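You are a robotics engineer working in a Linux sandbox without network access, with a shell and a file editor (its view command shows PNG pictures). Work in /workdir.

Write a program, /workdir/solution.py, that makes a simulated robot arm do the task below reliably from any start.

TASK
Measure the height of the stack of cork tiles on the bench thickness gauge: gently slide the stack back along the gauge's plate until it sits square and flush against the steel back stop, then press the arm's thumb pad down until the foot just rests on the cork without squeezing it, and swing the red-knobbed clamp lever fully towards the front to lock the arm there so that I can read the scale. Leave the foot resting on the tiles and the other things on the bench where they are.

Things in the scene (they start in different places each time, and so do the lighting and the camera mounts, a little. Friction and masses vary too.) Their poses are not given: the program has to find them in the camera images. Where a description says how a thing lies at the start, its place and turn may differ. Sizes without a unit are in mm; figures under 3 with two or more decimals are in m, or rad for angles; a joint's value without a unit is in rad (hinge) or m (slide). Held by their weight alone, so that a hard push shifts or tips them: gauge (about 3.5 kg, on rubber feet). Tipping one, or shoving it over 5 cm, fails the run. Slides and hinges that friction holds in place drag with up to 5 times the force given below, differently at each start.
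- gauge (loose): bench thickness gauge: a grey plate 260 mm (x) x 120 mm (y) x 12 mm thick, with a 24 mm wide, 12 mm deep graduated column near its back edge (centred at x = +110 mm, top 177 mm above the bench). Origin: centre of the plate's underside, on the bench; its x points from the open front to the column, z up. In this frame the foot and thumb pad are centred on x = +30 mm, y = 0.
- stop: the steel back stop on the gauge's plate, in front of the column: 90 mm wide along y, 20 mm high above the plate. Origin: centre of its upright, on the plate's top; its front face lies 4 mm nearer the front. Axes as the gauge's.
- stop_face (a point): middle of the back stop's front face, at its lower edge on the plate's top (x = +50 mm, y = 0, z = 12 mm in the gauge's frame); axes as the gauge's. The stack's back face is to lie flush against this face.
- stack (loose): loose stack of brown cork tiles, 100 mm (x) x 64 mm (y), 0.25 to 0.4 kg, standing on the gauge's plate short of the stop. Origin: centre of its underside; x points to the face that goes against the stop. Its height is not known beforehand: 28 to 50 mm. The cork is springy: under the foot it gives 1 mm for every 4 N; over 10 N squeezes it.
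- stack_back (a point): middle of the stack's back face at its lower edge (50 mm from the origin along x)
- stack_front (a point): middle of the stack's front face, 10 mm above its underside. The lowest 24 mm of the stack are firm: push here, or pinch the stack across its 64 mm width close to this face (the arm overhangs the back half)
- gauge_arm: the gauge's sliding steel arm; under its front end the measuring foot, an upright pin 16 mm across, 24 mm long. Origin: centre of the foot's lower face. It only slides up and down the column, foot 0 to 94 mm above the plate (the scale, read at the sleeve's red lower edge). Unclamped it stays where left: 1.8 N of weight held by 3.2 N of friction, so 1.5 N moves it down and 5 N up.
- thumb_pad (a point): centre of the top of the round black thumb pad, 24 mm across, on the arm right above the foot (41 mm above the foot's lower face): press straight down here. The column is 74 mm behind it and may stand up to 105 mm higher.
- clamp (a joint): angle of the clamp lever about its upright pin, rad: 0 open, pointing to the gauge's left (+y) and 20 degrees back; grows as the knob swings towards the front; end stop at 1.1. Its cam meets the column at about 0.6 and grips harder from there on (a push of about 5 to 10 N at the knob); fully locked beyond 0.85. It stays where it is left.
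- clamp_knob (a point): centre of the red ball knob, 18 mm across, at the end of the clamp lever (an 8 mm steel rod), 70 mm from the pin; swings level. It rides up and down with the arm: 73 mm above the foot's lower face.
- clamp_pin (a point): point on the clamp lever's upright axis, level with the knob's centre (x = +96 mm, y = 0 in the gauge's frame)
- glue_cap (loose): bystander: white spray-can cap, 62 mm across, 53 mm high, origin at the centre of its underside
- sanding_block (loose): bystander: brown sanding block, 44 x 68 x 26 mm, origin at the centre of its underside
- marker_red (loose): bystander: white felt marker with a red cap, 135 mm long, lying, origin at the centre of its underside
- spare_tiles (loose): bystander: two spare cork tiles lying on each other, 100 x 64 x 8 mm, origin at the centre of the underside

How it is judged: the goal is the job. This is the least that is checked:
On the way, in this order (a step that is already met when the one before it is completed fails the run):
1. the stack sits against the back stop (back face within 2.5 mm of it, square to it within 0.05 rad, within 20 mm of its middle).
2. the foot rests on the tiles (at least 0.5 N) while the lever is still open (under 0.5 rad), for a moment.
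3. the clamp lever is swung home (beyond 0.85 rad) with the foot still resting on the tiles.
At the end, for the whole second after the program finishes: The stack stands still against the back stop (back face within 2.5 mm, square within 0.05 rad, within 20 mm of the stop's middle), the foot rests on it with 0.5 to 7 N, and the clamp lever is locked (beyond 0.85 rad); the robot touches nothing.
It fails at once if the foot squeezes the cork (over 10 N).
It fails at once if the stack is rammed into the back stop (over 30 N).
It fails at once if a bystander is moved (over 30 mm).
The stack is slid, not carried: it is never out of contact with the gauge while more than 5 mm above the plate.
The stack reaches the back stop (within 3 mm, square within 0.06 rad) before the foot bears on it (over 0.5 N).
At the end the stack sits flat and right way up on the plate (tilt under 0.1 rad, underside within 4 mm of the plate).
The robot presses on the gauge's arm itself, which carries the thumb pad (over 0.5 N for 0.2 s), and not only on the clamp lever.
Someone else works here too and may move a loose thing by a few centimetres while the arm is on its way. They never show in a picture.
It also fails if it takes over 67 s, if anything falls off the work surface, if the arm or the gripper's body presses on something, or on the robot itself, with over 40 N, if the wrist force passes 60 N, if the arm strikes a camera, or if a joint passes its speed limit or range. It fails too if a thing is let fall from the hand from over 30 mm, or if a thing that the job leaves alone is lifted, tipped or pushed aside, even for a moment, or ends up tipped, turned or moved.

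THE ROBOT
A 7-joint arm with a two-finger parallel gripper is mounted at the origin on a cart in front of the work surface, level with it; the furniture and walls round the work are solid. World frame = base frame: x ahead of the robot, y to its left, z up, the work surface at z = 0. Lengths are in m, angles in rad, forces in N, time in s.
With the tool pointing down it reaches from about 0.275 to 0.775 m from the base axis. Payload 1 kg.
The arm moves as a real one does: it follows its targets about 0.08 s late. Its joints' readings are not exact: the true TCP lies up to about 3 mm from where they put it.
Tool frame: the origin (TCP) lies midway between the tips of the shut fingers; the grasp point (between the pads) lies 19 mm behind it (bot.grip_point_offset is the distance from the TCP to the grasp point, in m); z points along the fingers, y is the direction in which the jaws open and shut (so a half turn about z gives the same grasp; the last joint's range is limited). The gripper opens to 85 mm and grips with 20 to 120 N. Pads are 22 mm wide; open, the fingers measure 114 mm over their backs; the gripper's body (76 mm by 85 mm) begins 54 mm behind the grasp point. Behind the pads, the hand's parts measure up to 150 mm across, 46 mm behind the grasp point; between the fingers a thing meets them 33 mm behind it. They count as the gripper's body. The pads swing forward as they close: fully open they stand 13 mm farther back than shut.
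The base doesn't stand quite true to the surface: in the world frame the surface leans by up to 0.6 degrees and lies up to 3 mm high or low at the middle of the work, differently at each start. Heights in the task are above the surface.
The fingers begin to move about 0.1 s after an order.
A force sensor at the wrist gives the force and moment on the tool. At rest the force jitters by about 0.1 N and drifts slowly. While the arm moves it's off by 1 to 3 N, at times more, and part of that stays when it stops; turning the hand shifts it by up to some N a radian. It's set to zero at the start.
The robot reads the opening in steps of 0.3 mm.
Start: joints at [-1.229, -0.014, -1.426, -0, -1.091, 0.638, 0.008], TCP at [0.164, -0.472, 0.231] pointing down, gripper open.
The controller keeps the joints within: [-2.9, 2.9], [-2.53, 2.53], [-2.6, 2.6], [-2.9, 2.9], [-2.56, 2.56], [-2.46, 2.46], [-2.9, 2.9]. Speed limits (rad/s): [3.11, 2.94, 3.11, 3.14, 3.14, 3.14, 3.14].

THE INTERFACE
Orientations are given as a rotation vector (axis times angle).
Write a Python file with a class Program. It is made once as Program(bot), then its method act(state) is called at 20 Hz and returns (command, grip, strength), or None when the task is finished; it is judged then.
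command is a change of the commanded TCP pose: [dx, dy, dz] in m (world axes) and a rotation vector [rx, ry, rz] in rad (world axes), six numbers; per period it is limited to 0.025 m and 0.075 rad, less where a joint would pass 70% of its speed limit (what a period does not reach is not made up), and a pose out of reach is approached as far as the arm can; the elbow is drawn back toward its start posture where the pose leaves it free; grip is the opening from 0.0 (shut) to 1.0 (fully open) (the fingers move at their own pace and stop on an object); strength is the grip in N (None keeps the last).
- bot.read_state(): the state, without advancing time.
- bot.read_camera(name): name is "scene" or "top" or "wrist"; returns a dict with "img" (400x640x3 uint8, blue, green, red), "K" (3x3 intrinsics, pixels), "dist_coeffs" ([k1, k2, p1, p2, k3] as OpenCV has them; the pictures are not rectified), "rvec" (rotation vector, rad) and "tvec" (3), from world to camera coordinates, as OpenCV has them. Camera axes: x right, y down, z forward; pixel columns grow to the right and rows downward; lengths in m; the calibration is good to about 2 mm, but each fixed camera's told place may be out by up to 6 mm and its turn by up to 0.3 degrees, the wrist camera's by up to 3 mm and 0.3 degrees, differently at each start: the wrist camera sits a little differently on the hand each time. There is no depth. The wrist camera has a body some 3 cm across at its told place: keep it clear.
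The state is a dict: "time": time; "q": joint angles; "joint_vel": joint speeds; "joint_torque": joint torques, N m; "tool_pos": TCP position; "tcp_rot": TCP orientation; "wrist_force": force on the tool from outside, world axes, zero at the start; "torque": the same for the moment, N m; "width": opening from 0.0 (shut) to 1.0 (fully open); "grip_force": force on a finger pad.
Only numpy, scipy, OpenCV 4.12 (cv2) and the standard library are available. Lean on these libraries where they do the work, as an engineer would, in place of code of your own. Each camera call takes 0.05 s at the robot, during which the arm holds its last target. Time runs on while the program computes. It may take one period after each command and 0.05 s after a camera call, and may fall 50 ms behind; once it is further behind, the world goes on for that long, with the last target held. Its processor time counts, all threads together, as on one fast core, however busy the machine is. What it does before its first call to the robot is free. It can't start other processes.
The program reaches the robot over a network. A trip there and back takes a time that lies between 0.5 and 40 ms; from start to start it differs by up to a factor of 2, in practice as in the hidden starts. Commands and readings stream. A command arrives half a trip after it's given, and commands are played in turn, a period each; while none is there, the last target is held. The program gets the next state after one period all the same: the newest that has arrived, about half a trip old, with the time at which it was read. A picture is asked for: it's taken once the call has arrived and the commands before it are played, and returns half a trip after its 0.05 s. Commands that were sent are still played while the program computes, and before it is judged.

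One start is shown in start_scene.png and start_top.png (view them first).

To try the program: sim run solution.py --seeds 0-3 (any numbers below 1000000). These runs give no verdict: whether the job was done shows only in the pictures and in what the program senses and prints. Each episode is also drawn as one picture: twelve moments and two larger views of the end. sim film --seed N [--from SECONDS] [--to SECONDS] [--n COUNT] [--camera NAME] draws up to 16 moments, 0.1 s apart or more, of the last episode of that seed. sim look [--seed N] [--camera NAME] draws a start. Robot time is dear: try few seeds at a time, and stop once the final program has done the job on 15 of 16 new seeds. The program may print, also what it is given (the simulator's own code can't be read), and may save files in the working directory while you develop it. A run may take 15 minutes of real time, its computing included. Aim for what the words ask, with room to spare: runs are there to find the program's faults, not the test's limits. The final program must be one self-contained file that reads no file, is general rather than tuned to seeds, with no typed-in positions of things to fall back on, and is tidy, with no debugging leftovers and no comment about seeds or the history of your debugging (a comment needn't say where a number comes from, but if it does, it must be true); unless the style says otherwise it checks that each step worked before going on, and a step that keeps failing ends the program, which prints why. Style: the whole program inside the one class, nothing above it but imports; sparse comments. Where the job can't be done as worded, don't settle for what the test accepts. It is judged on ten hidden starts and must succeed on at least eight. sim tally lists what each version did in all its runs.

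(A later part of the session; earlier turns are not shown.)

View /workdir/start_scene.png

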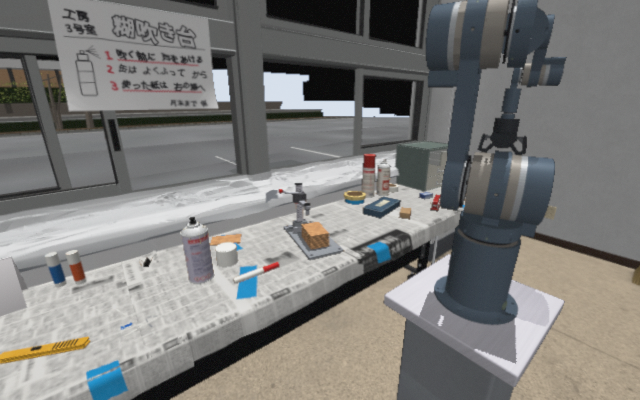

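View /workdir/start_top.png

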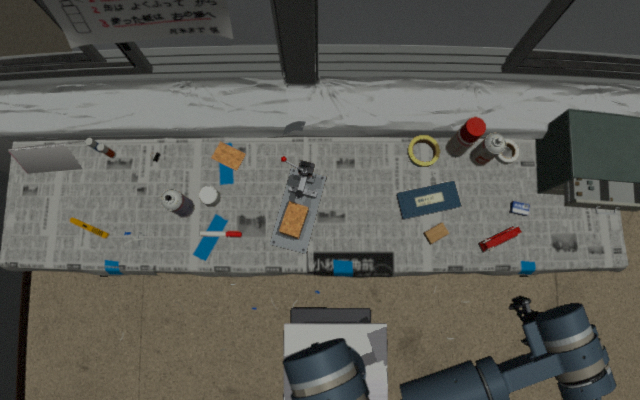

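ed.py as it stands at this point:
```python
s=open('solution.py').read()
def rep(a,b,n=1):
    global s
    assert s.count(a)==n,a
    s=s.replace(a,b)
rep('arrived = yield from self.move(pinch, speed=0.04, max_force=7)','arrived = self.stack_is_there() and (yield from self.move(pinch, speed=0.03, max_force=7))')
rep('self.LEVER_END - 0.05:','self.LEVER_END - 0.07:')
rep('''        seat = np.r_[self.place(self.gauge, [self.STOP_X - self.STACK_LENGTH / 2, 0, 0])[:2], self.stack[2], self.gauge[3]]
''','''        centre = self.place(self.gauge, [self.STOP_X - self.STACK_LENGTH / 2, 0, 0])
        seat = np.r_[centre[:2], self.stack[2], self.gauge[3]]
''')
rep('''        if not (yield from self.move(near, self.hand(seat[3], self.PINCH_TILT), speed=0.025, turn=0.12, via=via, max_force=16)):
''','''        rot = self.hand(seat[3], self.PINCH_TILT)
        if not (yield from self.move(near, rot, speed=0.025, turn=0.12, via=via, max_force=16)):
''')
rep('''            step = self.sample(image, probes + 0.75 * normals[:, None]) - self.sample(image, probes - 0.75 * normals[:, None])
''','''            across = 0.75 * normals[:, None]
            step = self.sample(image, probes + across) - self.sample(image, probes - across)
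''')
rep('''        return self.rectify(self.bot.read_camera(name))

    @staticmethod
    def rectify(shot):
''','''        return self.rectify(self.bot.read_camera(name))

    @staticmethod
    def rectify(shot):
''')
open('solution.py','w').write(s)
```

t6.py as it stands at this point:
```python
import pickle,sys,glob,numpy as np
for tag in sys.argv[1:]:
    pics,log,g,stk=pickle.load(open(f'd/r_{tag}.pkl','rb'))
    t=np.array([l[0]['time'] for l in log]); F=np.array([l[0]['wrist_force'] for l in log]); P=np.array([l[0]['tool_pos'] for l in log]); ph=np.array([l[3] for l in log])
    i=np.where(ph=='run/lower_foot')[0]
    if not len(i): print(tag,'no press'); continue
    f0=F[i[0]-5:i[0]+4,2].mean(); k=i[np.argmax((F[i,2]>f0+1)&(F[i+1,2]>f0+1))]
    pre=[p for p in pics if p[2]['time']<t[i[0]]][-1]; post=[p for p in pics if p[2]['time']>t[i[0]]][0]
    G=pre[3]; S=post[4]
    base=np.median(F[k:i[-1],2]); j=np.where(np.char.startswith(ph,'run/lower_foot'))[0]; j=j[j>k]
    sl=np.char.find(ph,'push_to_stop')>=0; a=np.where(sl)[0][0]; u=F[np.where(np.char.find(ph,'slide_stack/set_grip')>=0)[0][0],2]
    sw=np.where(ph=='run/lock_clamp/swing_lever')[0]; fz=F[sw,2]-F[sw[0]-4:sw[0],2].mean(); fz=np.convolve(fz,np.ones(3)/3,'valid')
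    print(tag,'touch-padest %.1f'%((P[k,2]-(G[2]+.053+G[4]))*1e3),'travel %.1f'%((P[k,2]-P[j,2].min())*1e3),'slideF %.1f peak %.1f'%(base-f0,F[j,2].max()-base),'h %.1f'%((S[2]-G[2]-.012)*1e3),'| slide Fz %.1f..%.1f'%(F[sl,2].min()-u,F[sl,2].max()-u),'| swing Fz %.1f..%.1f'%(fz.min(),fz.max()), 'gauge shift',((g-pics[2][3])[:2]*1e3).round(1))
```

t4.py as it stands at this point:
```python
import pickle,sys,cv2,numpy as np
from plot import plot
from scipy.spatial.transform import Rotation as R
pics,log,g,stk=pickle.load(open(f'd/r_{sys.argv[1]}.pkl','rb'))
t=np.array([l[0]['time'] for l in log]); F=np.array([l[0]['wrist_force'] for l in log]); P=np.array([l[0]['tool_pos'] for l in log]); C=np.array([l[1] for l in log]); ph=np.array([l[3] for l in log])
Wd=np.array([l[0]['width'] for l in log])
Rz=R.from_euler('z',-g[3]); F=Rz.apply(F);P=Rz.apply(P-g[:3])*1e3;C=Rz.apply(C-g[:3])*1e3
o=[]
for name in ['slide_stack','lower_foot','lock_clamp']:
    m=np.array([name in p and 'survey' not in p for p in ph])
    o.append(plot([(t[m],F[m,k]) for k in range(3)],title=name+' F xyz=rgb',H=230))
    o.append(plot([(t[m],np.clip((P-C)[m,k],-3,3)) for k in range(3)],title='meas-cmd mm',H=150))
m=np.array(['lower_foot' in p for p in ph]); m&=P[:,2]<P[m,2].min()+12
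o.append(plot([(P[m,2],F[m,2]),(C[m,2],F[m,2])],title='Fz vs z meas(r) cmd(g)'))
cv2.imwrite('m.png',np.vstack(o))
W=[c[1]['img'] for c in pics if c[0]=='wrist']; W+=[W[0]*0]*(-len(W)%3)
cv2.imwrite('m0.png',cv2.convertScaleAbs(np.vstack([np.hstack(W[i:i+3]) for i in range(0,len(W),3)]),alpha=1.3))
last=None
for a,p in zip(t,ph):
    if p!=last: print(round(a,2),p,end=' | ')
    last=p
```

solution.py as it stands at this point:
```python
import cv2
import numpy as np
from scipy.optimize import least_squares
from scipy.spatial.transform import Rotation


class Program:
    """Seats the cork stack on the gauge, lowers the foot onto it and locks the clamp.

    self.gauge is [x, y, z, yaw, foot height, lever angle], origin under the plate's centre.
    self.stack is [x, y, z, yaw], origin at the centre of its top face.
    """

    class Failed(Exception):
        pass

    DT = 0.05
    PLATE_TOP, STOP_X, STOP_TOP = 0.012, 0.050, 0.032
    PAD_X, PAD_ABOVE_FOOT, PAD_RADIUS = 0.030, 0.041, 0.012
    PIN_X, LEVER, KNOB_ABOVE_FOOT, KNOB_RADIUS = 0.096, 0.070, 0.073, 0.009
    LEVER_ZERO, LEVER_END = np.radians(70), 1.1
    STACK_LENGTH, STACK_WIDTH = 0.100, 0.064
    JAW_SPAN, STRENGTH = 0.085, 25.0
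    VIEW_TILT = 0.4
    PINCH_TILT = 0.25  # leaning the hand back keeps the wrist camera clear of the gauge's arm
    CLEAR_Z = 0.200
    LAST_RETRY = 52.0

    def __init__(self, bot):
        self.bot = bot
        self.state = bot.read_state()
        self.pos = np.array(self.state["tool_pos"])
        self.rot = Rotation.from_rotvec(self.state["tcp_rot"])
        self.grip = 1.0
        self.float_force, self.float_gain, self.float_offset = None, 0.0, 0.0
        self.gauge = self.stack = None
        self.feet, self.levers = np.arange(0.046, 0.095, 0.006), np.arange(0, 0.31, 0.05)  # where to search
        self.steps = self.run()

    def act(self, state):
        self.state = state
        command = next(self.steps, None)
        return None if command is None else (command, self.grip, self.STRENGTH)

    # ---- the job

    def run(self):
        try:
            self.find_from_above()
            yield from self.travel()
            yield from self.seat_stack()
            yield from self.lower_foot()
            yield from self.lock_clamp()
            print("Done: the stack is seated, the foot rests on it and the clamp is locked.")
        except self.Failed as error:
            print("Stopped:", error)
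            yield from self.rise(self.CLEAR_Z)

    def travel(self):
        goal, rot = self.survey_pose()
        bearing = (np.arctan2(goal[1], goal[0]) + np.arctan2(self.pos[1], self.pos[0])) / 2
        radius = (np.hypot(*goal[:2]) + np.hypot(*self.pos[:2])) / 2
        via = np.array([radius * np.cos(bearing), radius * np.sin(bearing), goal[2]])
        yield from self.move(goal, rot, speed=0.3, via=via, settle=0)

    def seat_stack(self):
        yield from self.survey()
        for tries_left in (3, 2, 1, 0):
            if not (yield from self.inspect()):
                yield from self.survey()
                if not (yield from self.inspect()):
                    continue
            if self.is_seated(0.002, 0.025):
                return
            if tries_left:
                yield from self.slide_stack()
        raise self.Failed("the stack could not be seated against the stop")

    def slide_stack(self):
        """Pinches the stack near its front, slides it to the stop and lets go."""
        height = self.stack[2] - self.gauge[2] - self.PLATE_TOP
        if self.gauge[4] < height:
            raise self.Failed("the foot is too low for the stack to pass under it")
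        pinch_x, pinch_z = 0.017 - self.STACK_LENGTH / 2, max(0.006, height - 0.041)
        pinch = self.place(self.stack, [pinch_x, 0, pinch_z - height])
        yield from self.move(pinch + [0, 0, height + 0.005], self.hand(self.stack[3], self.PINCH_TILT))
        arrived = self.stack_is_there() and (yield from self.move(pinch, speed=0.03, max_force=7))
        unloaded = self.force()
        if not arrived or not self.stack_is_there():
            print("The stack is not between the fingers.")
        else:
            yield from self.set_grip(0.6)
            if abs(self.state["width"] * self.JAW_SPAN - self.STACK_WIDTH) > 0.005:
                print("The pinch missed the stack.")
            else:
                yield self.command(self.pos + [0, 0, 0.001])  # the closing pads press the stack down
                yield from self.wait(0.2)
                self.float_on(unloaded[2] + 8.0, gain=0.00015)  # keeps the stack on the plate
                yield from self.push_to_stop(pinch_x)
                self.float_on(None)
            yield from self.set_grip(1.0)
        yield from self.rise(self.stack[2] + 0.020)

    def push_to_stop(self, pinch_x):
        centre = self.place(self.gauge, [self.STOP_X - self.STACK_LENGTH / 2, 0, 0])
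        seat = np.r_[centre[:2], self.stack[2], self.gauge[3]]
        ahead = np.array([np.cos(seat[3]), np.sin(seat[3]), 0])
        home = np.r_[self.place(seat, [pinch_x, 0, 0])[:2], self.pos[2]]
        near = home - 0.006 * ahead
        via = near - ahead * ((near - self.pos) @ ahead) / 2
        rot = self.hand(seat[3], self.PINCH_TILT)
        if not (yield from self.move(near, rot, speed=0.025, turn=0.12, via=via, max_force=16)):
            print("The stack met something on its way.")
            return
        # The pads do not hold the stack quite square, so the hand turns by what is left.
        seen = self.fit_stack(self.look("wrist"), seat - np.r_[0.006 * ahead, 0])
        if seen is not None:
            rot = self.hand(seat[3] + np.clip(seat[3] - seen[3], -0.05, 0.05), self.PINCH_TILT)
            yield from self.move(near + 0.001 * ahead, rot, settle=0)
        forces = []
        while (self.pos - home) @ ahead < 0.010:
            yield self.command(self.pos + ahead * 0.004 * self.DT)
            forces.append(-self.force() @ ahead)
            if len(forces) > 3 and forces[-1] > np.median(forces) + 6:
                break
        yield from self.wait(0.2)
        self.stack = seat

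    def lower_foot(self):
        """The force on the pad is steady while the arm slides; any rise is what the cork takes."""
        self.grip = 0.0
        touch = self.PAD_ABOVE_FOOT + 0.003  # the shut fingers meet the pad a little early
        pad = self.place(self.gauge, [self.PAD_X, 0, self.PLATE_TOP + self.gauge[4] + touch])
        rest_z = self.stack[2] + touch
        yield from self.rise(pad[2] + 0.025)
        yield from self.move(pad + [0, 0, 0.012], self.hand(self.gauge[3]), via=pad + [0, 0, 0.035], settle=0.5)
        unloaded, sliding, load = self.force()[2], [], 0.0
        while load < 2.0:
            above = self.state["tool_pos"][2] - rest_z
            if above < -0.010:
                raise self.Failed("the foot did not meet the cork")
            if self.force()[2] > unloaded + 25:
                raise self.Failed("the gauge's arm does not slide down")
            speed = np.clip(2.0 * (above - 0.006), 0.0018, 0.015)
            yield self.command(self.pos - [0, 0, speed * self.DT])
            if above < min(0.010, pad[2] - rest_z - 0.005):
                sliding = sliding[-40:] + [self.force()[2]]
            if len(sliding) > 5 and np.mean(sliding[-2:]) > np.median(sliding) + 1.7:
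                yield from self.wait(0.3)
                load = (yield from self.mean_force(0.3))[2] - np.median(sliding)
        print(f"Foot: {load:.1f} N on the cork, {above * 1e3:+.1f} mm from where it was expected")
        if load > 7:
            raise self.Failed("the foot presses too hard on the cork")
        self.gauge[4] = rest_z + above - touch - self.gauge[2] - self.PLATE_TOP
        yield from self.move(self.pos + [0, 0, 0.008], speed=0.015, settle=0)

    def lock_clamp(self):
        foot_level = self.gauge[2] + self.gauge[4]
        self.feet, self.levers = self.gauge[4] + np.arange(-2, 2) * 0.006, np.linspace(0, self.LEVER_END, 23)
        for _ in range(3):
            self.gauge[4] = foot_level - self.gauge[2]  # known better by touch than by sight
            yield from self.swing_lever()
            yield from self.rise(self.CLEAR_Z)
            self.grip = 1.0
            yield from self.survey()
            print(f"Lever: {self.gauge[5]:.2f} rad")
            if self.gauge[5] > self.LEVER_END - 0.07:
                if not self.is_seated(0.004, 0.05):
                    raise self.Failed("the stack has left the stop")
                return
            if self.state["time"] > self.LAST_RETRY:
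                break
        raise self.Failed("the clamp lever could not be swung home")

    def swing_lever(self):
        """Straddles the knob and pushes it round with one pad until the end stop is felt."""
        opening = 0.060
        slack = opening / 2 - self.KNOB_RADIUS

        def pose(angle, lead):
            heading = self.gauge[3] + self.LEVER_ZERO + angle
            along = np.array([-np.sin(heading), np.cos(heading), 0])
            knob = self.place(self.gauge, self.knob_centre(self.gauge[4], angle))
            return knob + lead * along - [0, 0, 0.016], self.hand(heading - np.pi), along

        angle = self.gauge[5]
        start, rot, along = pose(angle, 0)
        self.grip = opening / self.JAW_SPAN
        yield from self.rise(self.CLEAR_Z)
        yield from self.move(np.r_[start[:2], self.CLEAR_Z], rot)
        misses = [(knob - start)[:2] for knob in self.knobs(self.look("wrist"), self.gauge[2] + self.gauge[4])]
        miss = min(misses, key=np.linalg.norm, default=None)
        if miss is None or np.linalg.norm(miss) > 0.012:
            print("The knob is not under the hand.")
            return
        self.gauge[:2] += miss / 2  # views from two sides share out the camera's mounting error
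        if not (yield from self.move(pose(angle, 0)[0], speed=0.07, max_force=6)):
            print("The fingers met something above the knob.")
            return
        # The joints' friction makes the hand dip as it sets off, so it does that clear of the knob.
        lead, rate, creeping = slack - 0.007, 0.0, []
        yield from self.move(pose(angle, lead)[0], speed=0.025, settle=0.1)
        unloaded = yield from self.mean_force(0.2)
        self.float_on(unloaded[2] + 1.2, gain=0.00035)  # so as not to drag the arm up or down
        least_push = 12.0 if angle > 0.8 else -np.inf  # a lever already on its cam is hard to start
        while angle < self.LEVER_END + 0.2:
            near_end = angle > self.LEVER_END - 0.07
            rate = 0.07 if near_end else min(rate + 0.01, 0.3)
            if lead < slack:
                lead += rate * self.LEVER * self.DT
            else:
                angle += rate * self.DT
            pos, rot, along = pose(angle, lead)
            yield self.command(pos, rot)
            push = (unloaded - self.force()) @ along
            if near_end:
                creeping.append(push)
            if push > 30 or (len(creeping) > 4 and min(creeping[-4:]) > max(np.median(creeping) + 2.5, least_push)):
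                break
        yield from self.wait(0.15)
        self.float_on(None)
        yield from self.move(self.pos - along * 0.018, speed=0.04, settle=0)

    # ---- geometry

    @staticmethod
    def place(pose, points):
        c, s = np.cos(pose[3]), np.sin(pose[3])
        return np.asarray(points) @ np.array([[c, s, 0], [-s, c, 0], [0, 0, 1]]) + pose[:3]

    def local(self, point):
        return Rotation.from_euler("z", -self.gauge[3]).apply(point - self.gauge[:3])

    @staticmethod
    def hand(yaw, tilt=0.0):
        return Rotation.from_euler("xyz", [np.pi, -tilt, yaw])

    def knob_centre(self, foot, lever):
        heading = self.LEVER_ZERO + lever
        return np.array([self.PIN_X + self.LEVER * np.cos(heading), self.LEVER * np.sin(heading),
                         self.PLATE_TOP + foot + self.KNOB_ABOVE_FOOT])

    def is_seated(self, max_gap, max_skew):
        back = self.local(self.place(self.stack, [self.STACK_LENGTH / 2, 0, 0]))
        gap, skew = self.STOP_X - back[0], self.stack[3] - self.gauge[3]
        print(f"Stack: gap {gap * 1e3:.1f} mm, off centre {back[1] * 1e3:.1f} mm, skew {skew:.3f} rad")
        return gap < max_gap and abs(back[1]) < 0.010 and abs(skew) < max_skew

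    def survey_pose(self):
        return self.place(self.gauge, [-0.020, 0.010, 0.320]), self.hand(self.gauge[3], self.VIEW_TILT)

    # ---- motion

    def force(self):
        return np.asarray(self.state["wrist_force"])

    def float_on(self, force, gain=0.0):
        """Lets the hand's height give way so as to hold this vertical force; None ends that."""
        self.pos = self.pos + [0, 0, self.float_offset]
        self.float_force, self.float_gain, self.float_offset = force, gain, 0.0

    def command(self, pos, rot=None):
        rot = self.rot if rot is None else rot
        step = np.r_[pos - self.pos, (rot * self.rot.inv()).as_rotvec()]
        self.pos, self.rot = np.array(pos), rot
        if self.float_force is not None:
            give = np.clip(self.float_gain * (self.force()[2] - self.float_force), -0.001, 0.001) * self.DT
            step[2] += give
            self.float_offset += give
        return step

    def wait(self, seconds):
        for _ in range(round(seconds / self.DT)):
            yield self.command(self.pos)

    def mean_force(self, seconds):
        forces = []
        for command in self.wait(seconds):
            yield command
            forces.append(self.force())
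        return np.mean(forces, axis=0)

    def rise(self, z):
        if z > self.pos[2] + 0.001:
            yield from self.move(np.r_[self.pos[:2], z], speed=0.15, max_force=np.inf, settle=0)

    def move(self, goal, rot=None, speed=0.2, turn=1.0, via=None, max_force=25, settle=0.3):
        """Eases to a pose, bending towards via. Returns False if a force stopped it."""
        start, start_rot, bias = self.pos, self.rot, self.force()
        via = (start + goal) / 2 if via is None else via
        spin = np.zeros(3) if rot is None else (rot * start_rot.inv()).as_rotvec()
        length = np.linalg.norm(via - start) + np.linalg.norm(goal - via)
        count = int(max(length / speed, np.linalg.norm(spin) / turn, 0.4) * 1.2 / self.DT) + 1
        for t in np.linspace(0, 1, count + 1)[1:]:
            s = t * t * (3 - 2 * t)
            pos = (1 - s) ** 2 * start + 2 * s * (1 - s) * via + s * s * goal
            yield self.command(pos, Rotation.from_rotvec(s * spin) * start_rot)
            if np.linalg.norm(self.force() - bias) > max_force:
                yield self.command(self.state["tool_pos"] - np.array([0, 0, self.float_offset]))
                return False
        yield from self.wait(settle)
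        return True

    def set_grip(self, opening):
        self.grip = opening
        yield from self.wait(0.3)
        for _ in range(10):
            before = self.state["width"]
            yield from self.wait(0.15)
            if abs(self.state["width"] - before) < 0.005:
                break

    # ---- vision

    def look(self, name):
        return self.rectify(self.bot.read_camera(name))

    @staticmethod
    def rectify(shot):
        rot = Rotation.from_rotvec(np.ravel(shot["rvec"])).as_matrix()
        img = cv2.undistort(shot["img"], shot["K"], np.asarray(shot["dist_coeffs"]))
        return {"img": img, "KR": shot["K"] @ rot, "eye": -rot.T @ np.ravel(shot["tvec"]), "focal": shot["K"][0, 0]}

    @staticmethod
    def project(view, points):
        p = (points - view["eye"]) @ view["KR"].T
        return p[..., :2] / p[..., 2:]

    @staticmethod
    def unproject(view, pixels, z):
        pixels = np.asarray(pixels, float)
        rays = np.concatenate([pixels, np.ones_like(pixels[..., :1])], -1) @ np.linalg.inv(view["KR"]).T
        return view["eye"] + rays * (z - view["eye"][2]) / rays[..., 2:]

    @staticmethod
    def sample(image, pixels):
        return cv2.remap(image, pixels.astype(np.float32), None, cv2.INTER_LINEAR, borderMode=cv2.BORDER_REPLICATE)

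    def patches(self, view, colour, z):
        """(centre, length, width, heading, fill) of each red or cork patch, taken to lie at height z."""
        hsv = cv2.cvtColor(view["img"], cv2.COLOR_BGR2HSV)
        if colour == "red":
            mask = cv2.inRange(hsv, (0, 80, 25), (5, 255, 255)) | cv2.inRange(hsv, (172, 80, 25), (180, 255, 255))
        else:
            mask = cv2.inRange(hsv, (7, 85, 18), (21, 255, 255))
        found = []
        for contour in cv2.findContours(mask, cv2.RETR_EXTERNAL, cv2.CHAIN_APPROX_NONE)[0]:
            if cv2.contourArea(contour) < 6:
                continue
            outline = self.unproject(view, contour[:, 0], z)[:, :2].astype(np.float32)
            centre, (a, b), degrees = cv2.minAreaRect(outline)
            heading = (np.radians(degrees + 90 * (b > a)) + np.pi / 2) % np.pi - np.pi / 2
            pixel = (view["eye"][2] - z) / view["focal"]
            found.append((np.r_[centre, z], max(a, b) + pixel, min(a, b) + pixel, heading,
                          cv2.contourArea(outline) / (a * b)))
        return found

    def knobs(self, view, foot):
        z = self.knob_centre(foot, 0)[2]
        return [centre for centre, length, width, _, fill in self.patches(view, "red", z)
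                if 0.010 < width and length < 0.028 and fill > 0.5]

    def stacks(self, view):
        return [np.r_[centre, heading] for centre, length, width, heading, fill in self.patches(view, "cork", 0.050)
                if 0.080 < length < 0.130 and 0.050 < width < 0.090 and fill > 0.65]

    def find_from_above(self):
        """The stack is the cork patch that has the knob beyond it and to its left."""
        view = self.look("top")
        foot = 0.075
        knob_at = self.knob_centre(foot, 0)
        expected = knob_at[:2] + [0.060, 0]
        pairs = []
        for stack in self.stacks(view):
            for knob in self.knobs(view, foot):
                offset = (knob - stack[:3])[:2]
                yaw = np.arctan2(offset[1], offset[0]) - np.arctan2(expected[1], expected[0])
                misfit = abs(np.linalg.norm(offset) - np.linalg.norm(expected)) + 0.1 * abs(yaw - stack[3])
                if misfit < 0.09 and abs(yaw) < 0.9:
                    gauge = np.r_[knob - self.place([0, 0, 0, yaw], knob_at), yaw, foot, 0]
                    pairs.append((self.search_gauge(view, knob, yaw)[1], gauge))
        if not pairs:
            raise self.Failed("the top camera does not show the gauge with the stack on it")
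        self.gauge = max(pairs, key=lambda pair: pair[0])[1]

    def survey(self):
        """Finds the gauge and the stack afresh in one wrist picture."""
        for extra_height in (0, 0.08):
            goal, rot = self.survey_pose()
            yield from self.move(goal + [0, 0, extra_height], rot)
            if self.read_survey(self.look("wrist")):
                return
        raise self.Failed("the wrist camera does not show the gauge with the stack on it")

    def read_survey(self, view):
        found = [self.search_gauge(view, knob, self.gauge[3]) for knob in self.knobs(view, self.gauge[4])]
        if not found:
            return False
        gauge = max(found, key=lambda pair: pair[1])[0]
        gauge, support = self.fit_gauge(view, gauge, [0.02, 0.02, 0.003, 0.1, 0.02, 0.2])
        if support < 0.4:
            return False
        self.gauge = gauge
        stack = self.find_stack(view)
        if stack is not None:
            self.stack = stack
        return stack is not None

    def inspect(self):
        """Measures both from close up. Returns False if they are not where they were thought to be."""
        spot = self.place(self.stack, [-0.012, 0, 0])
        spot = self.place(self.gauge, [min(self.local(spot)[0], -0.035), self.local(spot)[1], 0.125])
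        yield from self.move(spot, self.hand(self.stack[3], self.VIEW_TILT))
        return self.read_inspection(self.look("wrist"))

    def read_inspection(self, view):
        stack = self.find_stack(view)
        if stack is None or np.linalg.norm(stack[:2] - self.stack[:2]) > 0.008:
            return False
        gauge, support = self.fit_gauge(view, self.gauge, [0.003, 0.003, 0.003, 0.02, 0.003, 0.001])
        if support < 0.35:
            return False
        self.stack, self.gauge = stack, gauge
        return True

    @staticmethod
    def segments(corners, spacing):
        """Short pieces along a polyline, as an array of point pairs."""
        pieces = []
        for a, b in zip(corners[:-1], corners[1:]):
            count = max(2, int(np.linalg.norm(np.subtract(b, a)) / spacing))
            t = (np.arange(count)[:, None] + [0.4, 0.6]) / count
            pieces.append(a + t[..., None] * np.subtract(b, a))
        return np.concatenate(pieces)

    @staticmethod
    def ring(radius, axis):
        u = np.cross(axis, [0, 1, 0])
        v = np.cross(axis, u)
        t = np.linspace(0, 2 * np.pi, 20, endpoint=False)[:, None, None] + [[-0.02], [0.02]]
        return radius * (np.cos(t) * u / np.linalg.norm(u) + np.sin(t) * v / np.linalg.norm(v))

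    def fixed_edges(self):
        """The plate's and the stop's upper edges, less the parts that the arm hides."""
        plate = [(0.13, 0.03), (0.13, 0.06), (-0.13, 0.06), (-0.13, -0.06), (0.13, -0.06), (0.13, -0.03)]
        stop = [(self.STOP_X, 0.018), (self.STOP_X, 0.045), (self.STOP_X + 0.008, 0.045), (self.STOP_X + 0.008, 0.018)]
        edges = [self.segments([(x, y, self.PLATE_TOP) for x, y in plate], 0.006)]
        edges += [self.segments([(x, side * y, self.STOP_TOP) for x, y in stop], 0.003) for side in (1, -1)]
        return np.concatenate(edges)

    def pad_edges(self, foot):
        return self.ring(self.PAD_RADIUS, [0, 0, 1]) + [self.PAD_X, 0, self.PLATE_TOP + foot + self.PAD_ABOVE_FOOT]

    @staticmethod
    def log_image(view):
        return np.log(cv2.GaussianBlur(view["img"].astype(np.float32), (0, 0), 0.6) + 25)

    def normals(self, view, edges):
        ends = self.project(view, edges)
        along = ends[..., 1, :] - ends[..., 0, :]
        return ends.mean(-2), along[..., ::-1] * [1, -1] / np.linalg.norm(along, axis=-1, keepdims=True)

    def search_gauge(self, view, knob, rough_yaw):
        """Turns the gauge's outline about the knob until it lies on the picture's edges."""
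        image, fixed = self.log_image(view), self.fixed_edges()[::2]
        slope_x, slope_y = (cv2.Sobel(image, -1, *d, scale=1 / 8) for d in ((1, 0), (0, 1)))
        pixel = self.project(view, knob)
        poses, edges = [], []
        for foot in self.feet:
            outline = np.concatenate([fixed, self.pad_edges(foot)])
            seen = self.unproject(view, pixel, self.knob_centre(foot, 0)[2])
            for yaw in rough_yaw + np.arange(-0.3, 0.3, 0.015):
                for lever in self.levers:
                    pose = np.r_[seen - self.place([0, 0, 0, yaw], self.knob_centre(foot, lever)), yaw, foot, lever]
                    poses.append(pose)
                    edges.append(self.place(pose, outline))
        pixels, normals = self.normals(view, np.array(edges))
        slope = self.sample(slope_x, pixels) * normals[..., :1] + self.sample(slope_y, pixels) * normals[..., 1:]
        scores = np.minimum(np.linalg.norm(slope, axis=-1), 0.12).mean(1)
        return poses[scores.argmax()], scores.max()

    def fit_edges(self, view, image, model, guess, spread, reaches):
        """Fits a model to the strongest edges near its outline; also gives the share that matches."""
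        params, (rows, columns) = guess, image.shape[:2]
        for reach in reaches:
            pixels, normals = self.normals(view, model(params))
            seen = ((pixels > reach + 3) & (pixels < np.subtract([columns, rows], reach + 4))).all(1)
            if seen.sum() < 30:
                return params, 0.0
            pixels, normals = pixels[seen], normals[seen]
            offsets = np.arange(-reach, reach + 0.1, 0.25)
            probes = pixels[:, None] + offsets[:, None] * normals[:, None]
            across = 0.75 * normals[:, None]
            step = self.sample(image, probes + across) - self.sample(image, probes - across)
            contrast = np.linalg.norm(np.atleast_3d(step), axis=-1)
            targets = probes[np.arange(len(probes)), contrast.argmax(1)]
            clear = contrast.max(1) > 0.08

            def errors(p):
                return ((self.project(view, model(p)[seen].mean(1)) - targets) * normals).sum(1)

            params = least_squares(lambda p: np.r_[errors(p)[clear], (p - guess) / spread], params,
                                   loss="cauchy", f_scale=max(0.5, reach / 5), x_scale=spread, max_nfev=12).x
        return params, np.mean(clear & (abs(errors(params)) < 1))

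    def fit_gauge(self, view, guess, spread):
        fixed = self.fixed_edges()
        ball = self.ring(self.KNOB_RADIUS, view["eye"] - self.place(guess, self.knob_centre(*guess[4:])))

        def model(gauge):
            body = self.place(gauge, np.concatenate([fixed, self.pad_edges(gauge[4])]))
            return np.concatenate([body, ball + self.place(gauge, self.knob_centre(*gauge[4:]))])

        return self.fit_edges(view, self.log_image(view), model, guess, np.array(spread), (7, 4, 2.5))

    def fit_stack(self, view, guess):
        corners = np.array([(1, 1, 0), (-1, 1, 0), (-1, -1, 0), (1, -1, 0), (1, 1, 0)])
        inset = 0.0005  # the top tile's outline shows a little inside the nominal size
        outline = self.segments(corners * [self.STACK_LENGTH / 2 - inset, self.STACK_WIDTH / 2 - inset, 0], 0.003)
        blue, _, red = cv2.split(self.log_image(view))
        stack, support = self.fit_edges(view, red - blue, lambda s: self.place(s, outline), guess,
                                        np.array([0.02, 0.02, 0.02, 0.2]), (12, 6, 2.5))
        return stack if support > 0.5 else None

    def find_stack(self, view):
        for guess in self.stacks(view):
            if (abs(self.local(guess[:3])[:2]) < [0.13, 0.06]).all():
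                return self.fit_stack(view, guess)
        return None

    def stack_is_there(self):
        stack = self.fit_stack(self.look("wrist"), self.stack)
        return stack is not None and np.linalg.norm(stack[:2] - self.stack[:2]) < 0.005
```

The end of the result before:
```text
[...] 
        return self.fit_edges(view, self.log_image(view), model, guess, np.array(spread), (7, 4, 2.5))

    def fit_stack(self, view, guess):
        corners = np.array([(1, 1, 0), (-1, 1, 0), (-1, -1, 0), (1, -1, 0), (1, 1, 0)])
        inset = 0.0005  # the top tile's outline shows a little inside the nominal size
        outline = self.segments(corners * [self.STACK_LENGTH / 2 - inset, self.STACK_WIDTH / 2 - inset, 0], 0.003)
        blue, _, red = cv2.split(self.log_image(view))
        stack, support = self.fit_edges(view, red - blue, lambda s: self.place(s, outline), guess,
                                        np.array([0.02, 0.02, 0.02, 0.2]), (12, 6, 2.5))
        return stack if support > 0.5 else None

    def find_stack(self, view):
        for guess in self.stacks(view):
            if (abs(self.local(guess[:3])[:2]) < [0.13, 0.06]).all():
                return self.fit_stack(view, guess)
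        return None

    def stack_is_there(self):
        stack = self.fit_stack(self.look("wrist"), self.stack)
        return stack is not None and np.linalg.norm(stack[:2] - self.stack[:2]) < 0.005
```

```bash
cd /workdir; cat > ed.py <<'E'
import re
s=open('solution.py').read()
s,n=re.subn(r'(?m)^(\s+)yield from self\.move\((?!np\.r_\[self\.pos\[:2\], z\])',r'\1yield from self.go(',s); print(n)
def rep(a,b,n=1):
    global s
    assert s.count(a)==n,a
    s=s.replace(a,b)
rep('max_force=25, settle=0.3','max_force=35, settle=0.3')
rep('''    def move(self''','''    def go(self, goal, rot=None, **options):
        if not (yield from self.move(goal, rot, **options)):
            raise self.Failed("the hand hit something")

    def move(self''')
rep('''            print("Stopped:", error)
''','''            print("Stopped:", error)
            if self.float_force is not None:
                self.float_on(None)
                yield from self.set_grip(1.0)
''')
rep("np.arange(0, 0.31, 0.05)  # where to search","np.arange(0, 0.31, 0.05)  # search ranges")
open('solution.py','w').write(s)
E
python3 ed.py; grep -n "self.go(\|self.move(" solution.py; sim run solution.py --seeds 200-207
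```

```text
10
67:        yield from self.go(goal, rot, speed=0.3, via=via, settle=0)
89:        yield from self.go(pinch + [0, 0, height + 0.005], self.hand(self.stack[3], self.PINCH_TILT))
90:        arrived = self.stack_is_there() and (yield from self.move(pinch, speed=0.03, max_force=7))
115:        if not (yield from self.move(near, rot, speed=0.025, turn=0.12, via=via, max_force=16)):
122:            yield from self.go(near + 0.001 * ahead, rot, settle=0)
139:        yield from self.go(pad + [0, 0, 0.012], self.hand(self.gauge[3]), via=pad + [0, 0, 0.035], settle=0.5)
158:        yield from self.go(self.pos + [0, 0, 0.008], speed=0.015, settle=0)
193:        yield from self.go(np.r_[start[:2], self.CLEAR_Z], rot)
200:        if not (yield from self.move(pose(angle, 0)[0], speed=0.07, max_force=6)):
205:        yield from self.go(pose(angle, lead)[0], speed=0.025, settle=0.1)
225:        yield from self.go(self.pos - along * 0.018, speed=0.04, settle=0)
288:            yield from self.move(np.r_[self.pos[:2], z], speed=0.15, max_force=np.inf, settle=0)
291:        if not (yield from self.move(goal, rot, **options)):
397:            yield from self.go(goal + [0, 0, extra_height], rot)
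420:        yield from self.go(spot, self.hand(self.stack[3], self.VIEW_TILT))
seed 200: ran (43.43 s, 0.43 s of it while the program computed)
  peaks (forces smoothed over 0.04 s; joint_speed as a share of its limit): {'wrist_N': 18.91, 'joint_speed': 0.53}
  printed:
    Stack: gap 47.8 mm, off centre 6.1 mm, skew 0.026 rad
    Stack: gap -0.1 mm, off centre -0.9 mm, skew -0.002 rad
    Foot: 2.4 N on the cork, +1.4 mm from where it was expected
    Lever: 1.08 rad
    Stack: gap 0.5 mm, off centre -1.3 mm, skew -0.005 rad
    Done: the stack is seated, the foot rests on it and the clamp is locked.
seed 201: ran (44.12 s, 0.42 s of it while the program computed)
  peaks (forces smoothed over 0.04 s; joint_speed as a share of its limit): {'wrist_N': 19.3, 'joint_speed': 0.63}
  printed:
    Stack: gap 63.2 mm, off centre -16.8 mm, skew -0.206 rad
    Stack: gap 0.2 mm, off centre -1.6 mm, skew -0.001 rad
    Foot: 2.9 N on the cork, +1.6 mm from where it was expected
    Lever: 1.08 rad
    Stack: gap 0.2 mm, off centre -2.1 mm, skew -0.005 rad
    Done: the stack is seated, the foot rests on it and the clamp is locked.
seed 202: ran (44.53 s, 0.43 s of it while the program computed)
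  peaks (forces smoothed over 0.04 s; joint_speed as a share of its limit): {'wrist_N': 18.87, 'joint_speed': 0.6}
  printed:
    Stack: gap 64.8 mm, off centre -12.8 mm, skew -0.196 rad
    Stack: gap 0.3 mm, off centre 2.0 mm, skew -0.004 rad
    Foot: 3.0 N on the cork, +2.1 mm from where it was expected
    Lever: 1.08 rad
    Stack: gap 0.3 mm, off centre 1.9 mm, skew -0.004 rad
    Done: the stack is seated, the foot rests on it and the clamp is locked.
seed 203: ran (42.68 s, 0.37 s of it while the program computed)
  peaks (forces smoothed over 0.04 s; joint_speed as a share of its limit): {'wrist_N': 18.53, 'joint_speed': 0.62}
  printed:
    Stack: gap 49.7 mm, off centre 6.8 mm, skew -0.019 rad
    Stack: gap 0.6 mm, off centre -1.4 mm, skew -0.001 rad
    Foot: 3.5 N on the cork, +3.1 mm from where it was expected
    Lever: 1.08 rad
    Stack: gap 0.4 mm, off centre -1.7 mm, skew -0.001 rad
    Done: the stack is seated, the foot rests on it and the clamp is locked.
seed 204: ran (43.74 s, 0.35 s of it while the program computed)
  peaks (forces smoothed over 0.04 s; joint_speed as a share of its limit): {'wrist_N': 20.48, 'joint_speed': 0.59}
  printed:
    Stack: gap 56.1 mm, off centre -9.1 mm, skew -0.069 rad
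    Stack: gap 0.5 mm, off centre 0.2 mm, skew -0.001 rad
    Foot: 2.8 N on the cork, +1.4 mm from where it was expected
    Lever: 1.09 rad
    Stack: gap -0.1 mm, off centre 0.0 mm, skew 0.001 rad
    Done: the stack is seated, the foot rests on it and the clamp is locked.
seed 205: ran (44.68 s, 0.42 s of it while the program computed)
  peaks (forces smoothed over 0.04 s; joint_speed as a share of its limit): {'wrist_N': 18.74, 'joint_speed': 0.62}
  printed:
    Stack: gap 47.6 mm, off centre -13.1 mm, skew -0.122 rad
    Stack: gap 0.3 mm, off centre -0.3 mm, skew -0.002 rad
    Foot: 2.9 N on the cork, -1.5 mm from where it was expected
    Lever: 1.07 rad
    Stack: gap 0.5 mm, off centre -0.5 mm, skew -0.002 rad
    Done: the stack is seated, the foot rests on it and the clamp is locked.
seed 206: ran (42.73 s, 0.62 s of it while the program computed)
  peaks (forces smoothed over 0.04 s; joint_speed as a share of its limit): {'wrist_N': 19.0, 'joint_speed': 0.62}
  printed:
    Stack: gap 37.3 mm, off centre -1.9 mm, skew 0.107 rad
    Stack: gap 0.6 mm, off centre 1.5 mm, skew -0.001 rad
    Foot: 2.8 N on the cork, +1.2 mm from where it was expected
    Lever: 1.08 rad
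    Stack: gap 0.6 mm, off centre 1.0 mm, skew -0.003 rad
    Done: the stack is seated, the foot rests on it and the clamp is locked.
seed 207: ran (44.25 s, 0.63 s of it while the program computed)
  peaks (forces smoothed over 0.04 s; joint_speed as a share of its limit): {'wrist_N': 18.73, 'joint_speed': 0.65}
  printed:
    Stack: gap 39.1 mm, off centre -3.9 mm, skew 0.122 rad
    Stack: gap 0.4 mm, off centre 3.8 mm, skew 0.004 rad
    Foot: 3.0 N on the cork, -1.0 mm from where it was expected
    Lever: 1.08 rad
    Stack: gap -0.0 mm, off centre 3.7 mm, skew 0.006 rad
    Done: the stack is seated, the foot rests on it and the clamp is locked.
seed 200 drawn, picture: /workdir/pics/film_25_200.png
seed 201 drawn, picture: /workdir/pics/film_25_201.png
seed 202 drawn, picture: /workdir/pics/film_25_202.png
seed 203 drawn, picture: /workdir/pics/film_25_203.png
seed 204 drawn, picture: /workdir/pics/film_25_204.png
seed 205 drawn, picture: /workdir/pics/film_25_205.png
seed 206 drawn, picture: /workdir/pics/film_25_206.png
seed 207 drawn, picture: /workdir/pics/film_25_207.png
8 run
```

```bash
cd /workdir; sim run solution.py --seeds 208-215; sim tally
```

View /workdir/pics/film_25_201.png

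```text
seed 208: ran (44.36 s, 0.42 s of it while the program computed)
  peaks (forces smoothed over 0.04 s; joint_speed as a share of its limit): {'wrist_N': 18.85, 'joint_speed': 0.59}
  printed:
    Stack: gap 36.5 mm, off centre 12.6 mm, skew 0.135 rad
    Stack: gap 0.4 mm, off centre 0.0 mm, skew 0.003 rad
    Foot: 3.0 N on the cork, -2.1 mm from where it was expected
    Lever: 1.09 rad
    Stack: gap -0.0 mm, off centre -0.2 mm, skew 0.005 rad
    Done: the stack is seated, the foot rests on it and the clamp is locked.
seed 209: ran (44.76 s, 0.55 s of it while the program computed)
  peaks (forces smoothed over 0.04 s; joint_speed as a share of its limit): {'wrist_N': 18.62, 'joint_speed': 0.53}
  printed:
    Stack: gap 53.3 mm, off centre 8.3 mm, skew 0.062 rad
    Stack: gap 0.4 mm, off centre -0.5 mm, skew 0.000 rad
    Foot: 2.7 N on the cork, -1.7 mm from where it was expected
    Lever: 1.09 rad
    Stack: gap 0.0 mm, off centre -0.8 mm, skew 0.001 rad
    Done: the stack is seated, the foot rests on it and the clamp is locked.
seed 210: ran (42.94 s, 0.44 s of it while the program computed)
  peaks (forces smoothed over 0.04 s; joint_speed as a share of its limit): {'wrist_N': 27.62, 'joint_speed': 0.63}
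  printed:
    Stack: gap 56.0 mm, off centre 1.4 mm, skew -0.013 rad
    Stack: gap 0.3 mm, off centre 0.3 mm, skew -0.001 rad
    Foot: 2.8 N on the cork, +1.3 mm from where it was expected
    Lever: 1.09 rad
    Stack: gap 0.3 mm, off centre -0.3 mm, skew -0.003 rad
    Done: the stack is seated, the foot rests on it and the clamp is locked.
seed 211: ran (45.21 s, 0.42 s of it while the program computed)
  peaks (forces smoothed over 0.04 s; joint_speed as a share of its limit): {'wrist_N': 18.94, 'joint_speed': 0.61}
  printed:
    Stack: gap 60.1 mm, off centre -9.6 mm, skew -0.227 rad
    Stack: gap 0.3 mm, off centre -2.8 mm, skew -0.001 rad
    Foot: 2.4 N on the cork, -0.1 mm from where it was expected
    Lever: 1.09 rad
    Stack: gap 0.1 mm, off centre -2.8 mm, skew 0.000 rad
    Done: the stack is seated, the foot rests on it and the clamp is locked.
seed 212: ran (43.45 s, 0.5 s of it while the program computed)
  peaks (forces smoothed over 0.04 s; joint_speed as a share of its limit): {'wrist_N': 18.66, 'joint_speed': 0.61}
  printed:
    Stack: gap 52.5 mm, off centre -4.6 mm, skew 0.041 rad
    Stack: gap 0.2 mm, off centre 1.4 mm, skew -0.003 rad
    Foot: 2.7 N on the cork, +1.0 mm from where it was expected
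    Lever: 1.09 rad
    Stack: gap 0.2 mm, off centre 1.1 mm, skew -0.003 rad
    Done: the stack is seated, the foot rests on it and the clamp is locked.
seed 213: ran (42.61 s, 0.46 s of it while the program computed)
  peaks (forces smoothed over 0.04 s; joint_speed as a share of its limit): {'wrist_N': 18.27, 'joint_speed': 0.59}
  printed:
    Stack: gap 48.4 mm, off centre 0.7 mm, skew -0.125 rad
    Stack: gap 0.2 mm, off centre -1.7 mm, skew -0.001 rad
    Foot: 3.0 N on the cork, +0.0 mm from where it was expected
    Lever: 1.08 rad
    Stack: gap 0.7 mm, off centre -2.1 mm, skew -0.003 rad
    Done: the stack is seated, the foot rests on it and the clamp is locked.
seed 214: ran (42.41 s, 0.71 s of it while the program computed)
  peaks (forces smoothed over 0.04 s; joint_speed as a share of its limit): {'wrist_N': 21.67, 'joint_speed': 0.6}
  printed:
    Stack: gap 46.7 mm, off centre -0.5 mm, skew -0.146 rad
    Stack: gap 0.4 mm, off centre -1.9 mm, skew -0.004 rad
    Foot: 2.7 N on the cork, +1.2 mm from where it was expected
    Lever: 1.09 rad
    Stack: gap 0.6 mm, off centre -2.2 mm, skew -0.005 rad
    Done: the stack is seated, the foot rests on it and the clamp is locked.
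seed 215: ran (43.11 s, 0.48 s of it while the program computed)
  peaks (forces smoothed over 0.04 s; joint_speed as a share of its limit): {'wrist_N': 17.96, 'joint_speed': 0.62}
  printed:
    Stack: gap 44.1 mm, off centre -6.8 mm, skew 0.022 rad
    Stack: gap 0.2 mm, off centre 1.6 mm, skew 0.002 rad
    Foot: 2.6 N on the cork, +1.0 mm from where it was expected
    Lever: 1.10 rad
    Stack: gap -0.5 mm, off centre 1.6 mm, skew 0.003 rad
    Done: the stack is seated, the foot rests on it and the clamp is locked.
seed 208 drawn, picture: /workdir/pics/film_33_208.png
seed 209 drawn, picture: /workdir/pics/film_33_209.png
seed 210 drawn, picture: /workdir/pics/film_33_210.png
seed 211 drawn, picture: /workdir/pics/film_33_211.png
seed 212 drawn, picture: /workdir/pics/film_33_212.png
seed 213 drawn, picture: /workdir/pics/film_33_213.png
seed 214 drawn, picture: /workdir/pics/film_33_214.png
seed 215 drawn, picture: /workdir/pics/film_33_215.png
8 run
version 1, probe0.py: 1 runs, on seeds 0; peak wrist force 0 N, highest fall 0 mm, largest shift of a thing to be left alone 0 mm
version 2, probe1.py: 3 runs, on seeds 0-2; peak wrist force 2 N, highest fall 0 mm, largest shift of a thing to be left alone 0 mm
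version 3, dev.py: 1 runs, on seeds 0; peak wrist force 29 N, highest fall 0 mm, largest shift of a thing to be left alone 0 mm
version 4, dev.py: 3 runs, on seeds 1-3; peak wrist force 16 N, highest fall 0 mm, largest shift of a thing to be left alone 0 mm
version 5, dev.py: 4 runs, on seeds 4-7; peak wrist force 24 N, highest fall 0 mm, largest shift of a thing to be left alone 0 mm
version 6, dev.py: 4 runs, on seeds 103,114,117,135; peak wrist force 20 N, highest fall 0 mm, largest shift of a thing to be left alone 0 mm
version 7, fault.py: 1 runs, on seeds 114; peak wrist force 34 N, highest fall 0 mm, largest shift of a thing to be left alone 0 mm
version 8, solution.py as it stands: 16 runs, on seeds 200-215; peak wrist force 28 N, highest fall 0 mm, largest shift of a thing to be left alone 0 mm
```

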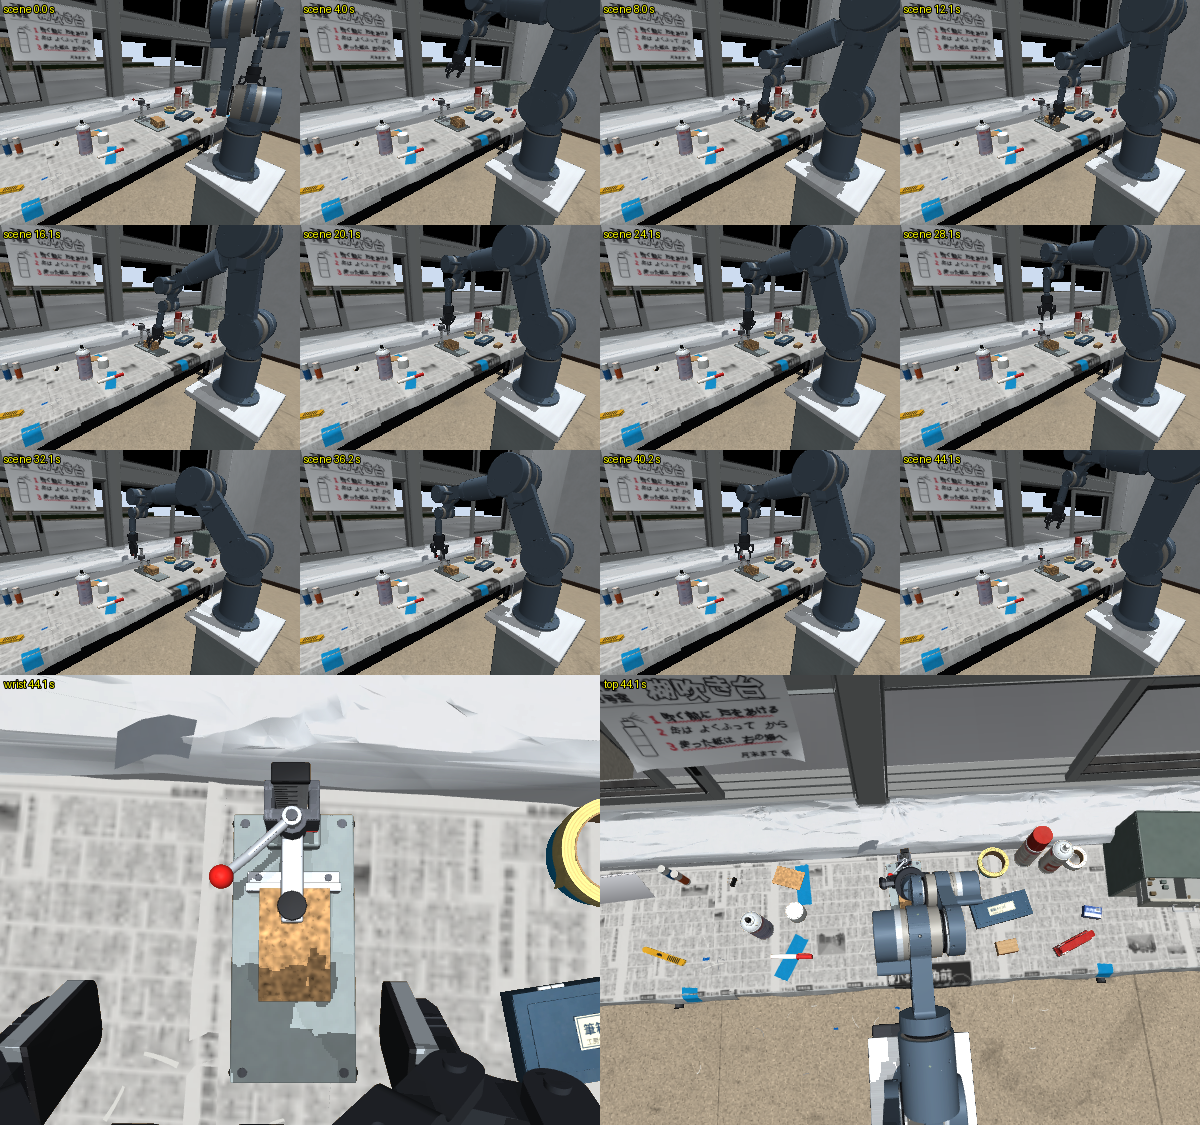

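```bash
cd /workdir; cat solution.py hook.py > dev.py; sim run dev.py --seeds 210 | tee out.txt | head -3; T=$(grep ' tag ' out.txt | awk '{print $2}'); python3 t6.py $T; python3 t4.py $T >/dev/null
```

View /workdir/m.png

```text
seed 210: ran (42.67 s, 0.42 s of it while the program computed)
  peaks (forces smoothed over 0.04 s; joint_speed as a share of its limit): {'wrist_N': 27.55, 'joint_speed': 0.63}
  printed:
39768 touch-padest 6.1 travel 37.2 slideF 1.7 peak 2.8 h 44.5 | slide Fz 6.4..25.3 | swing Fz -1.3..2.2 gauge shift [-0.   0.1]
```

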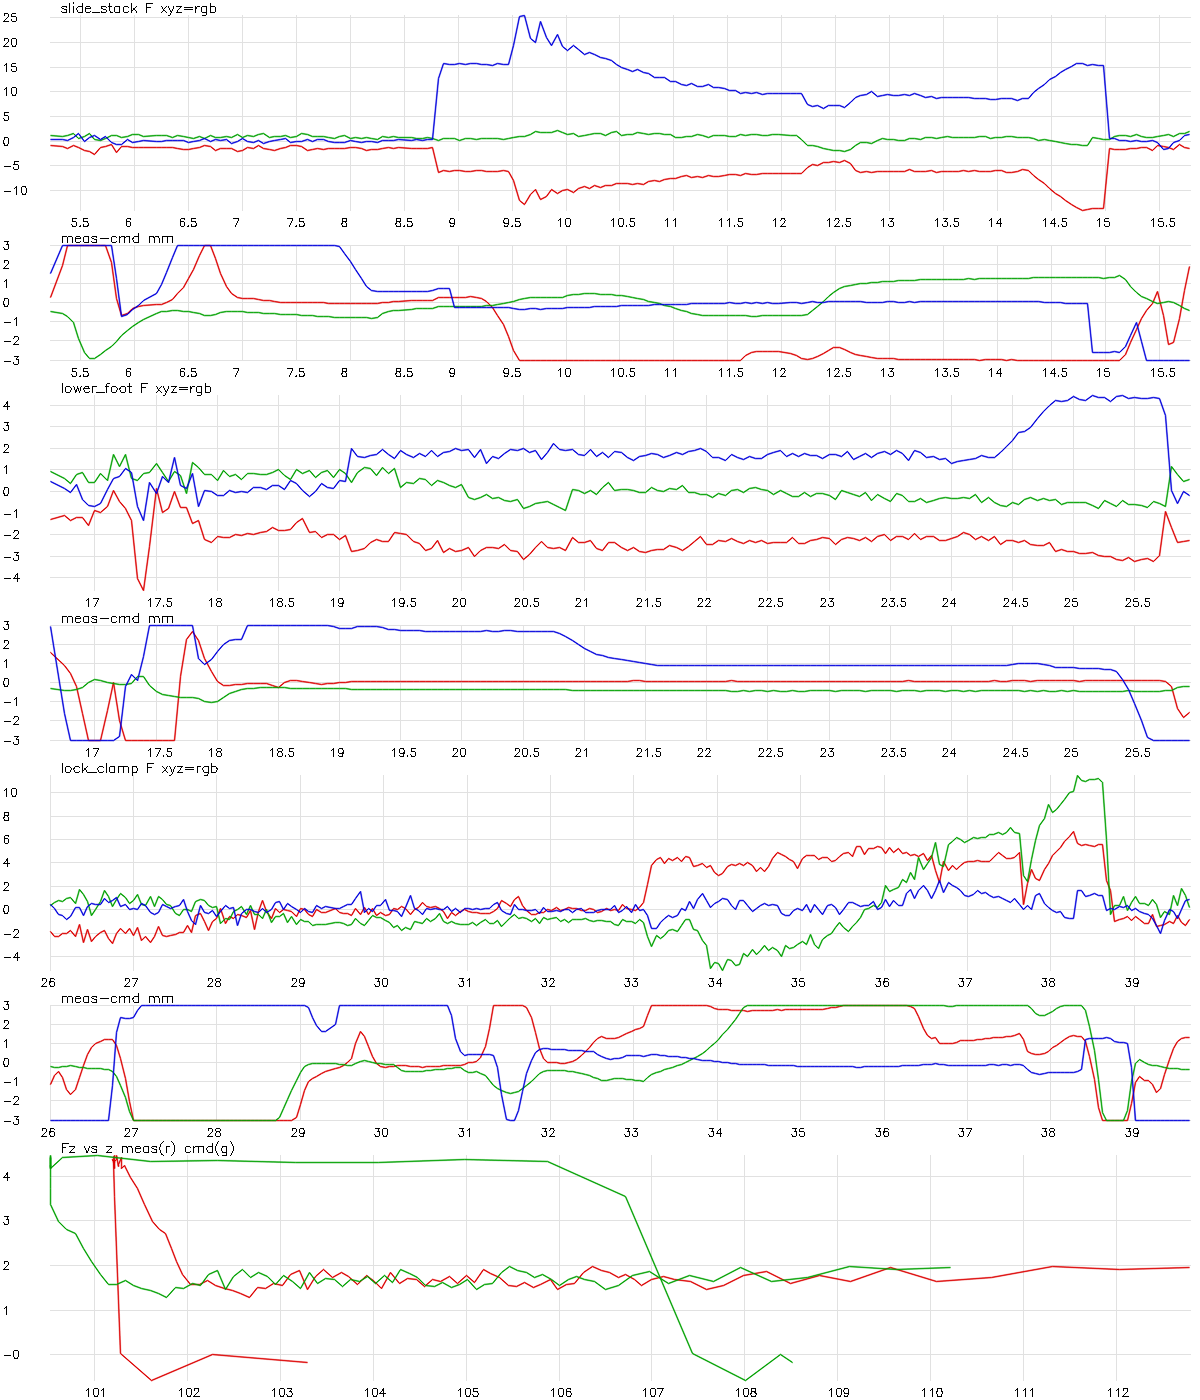

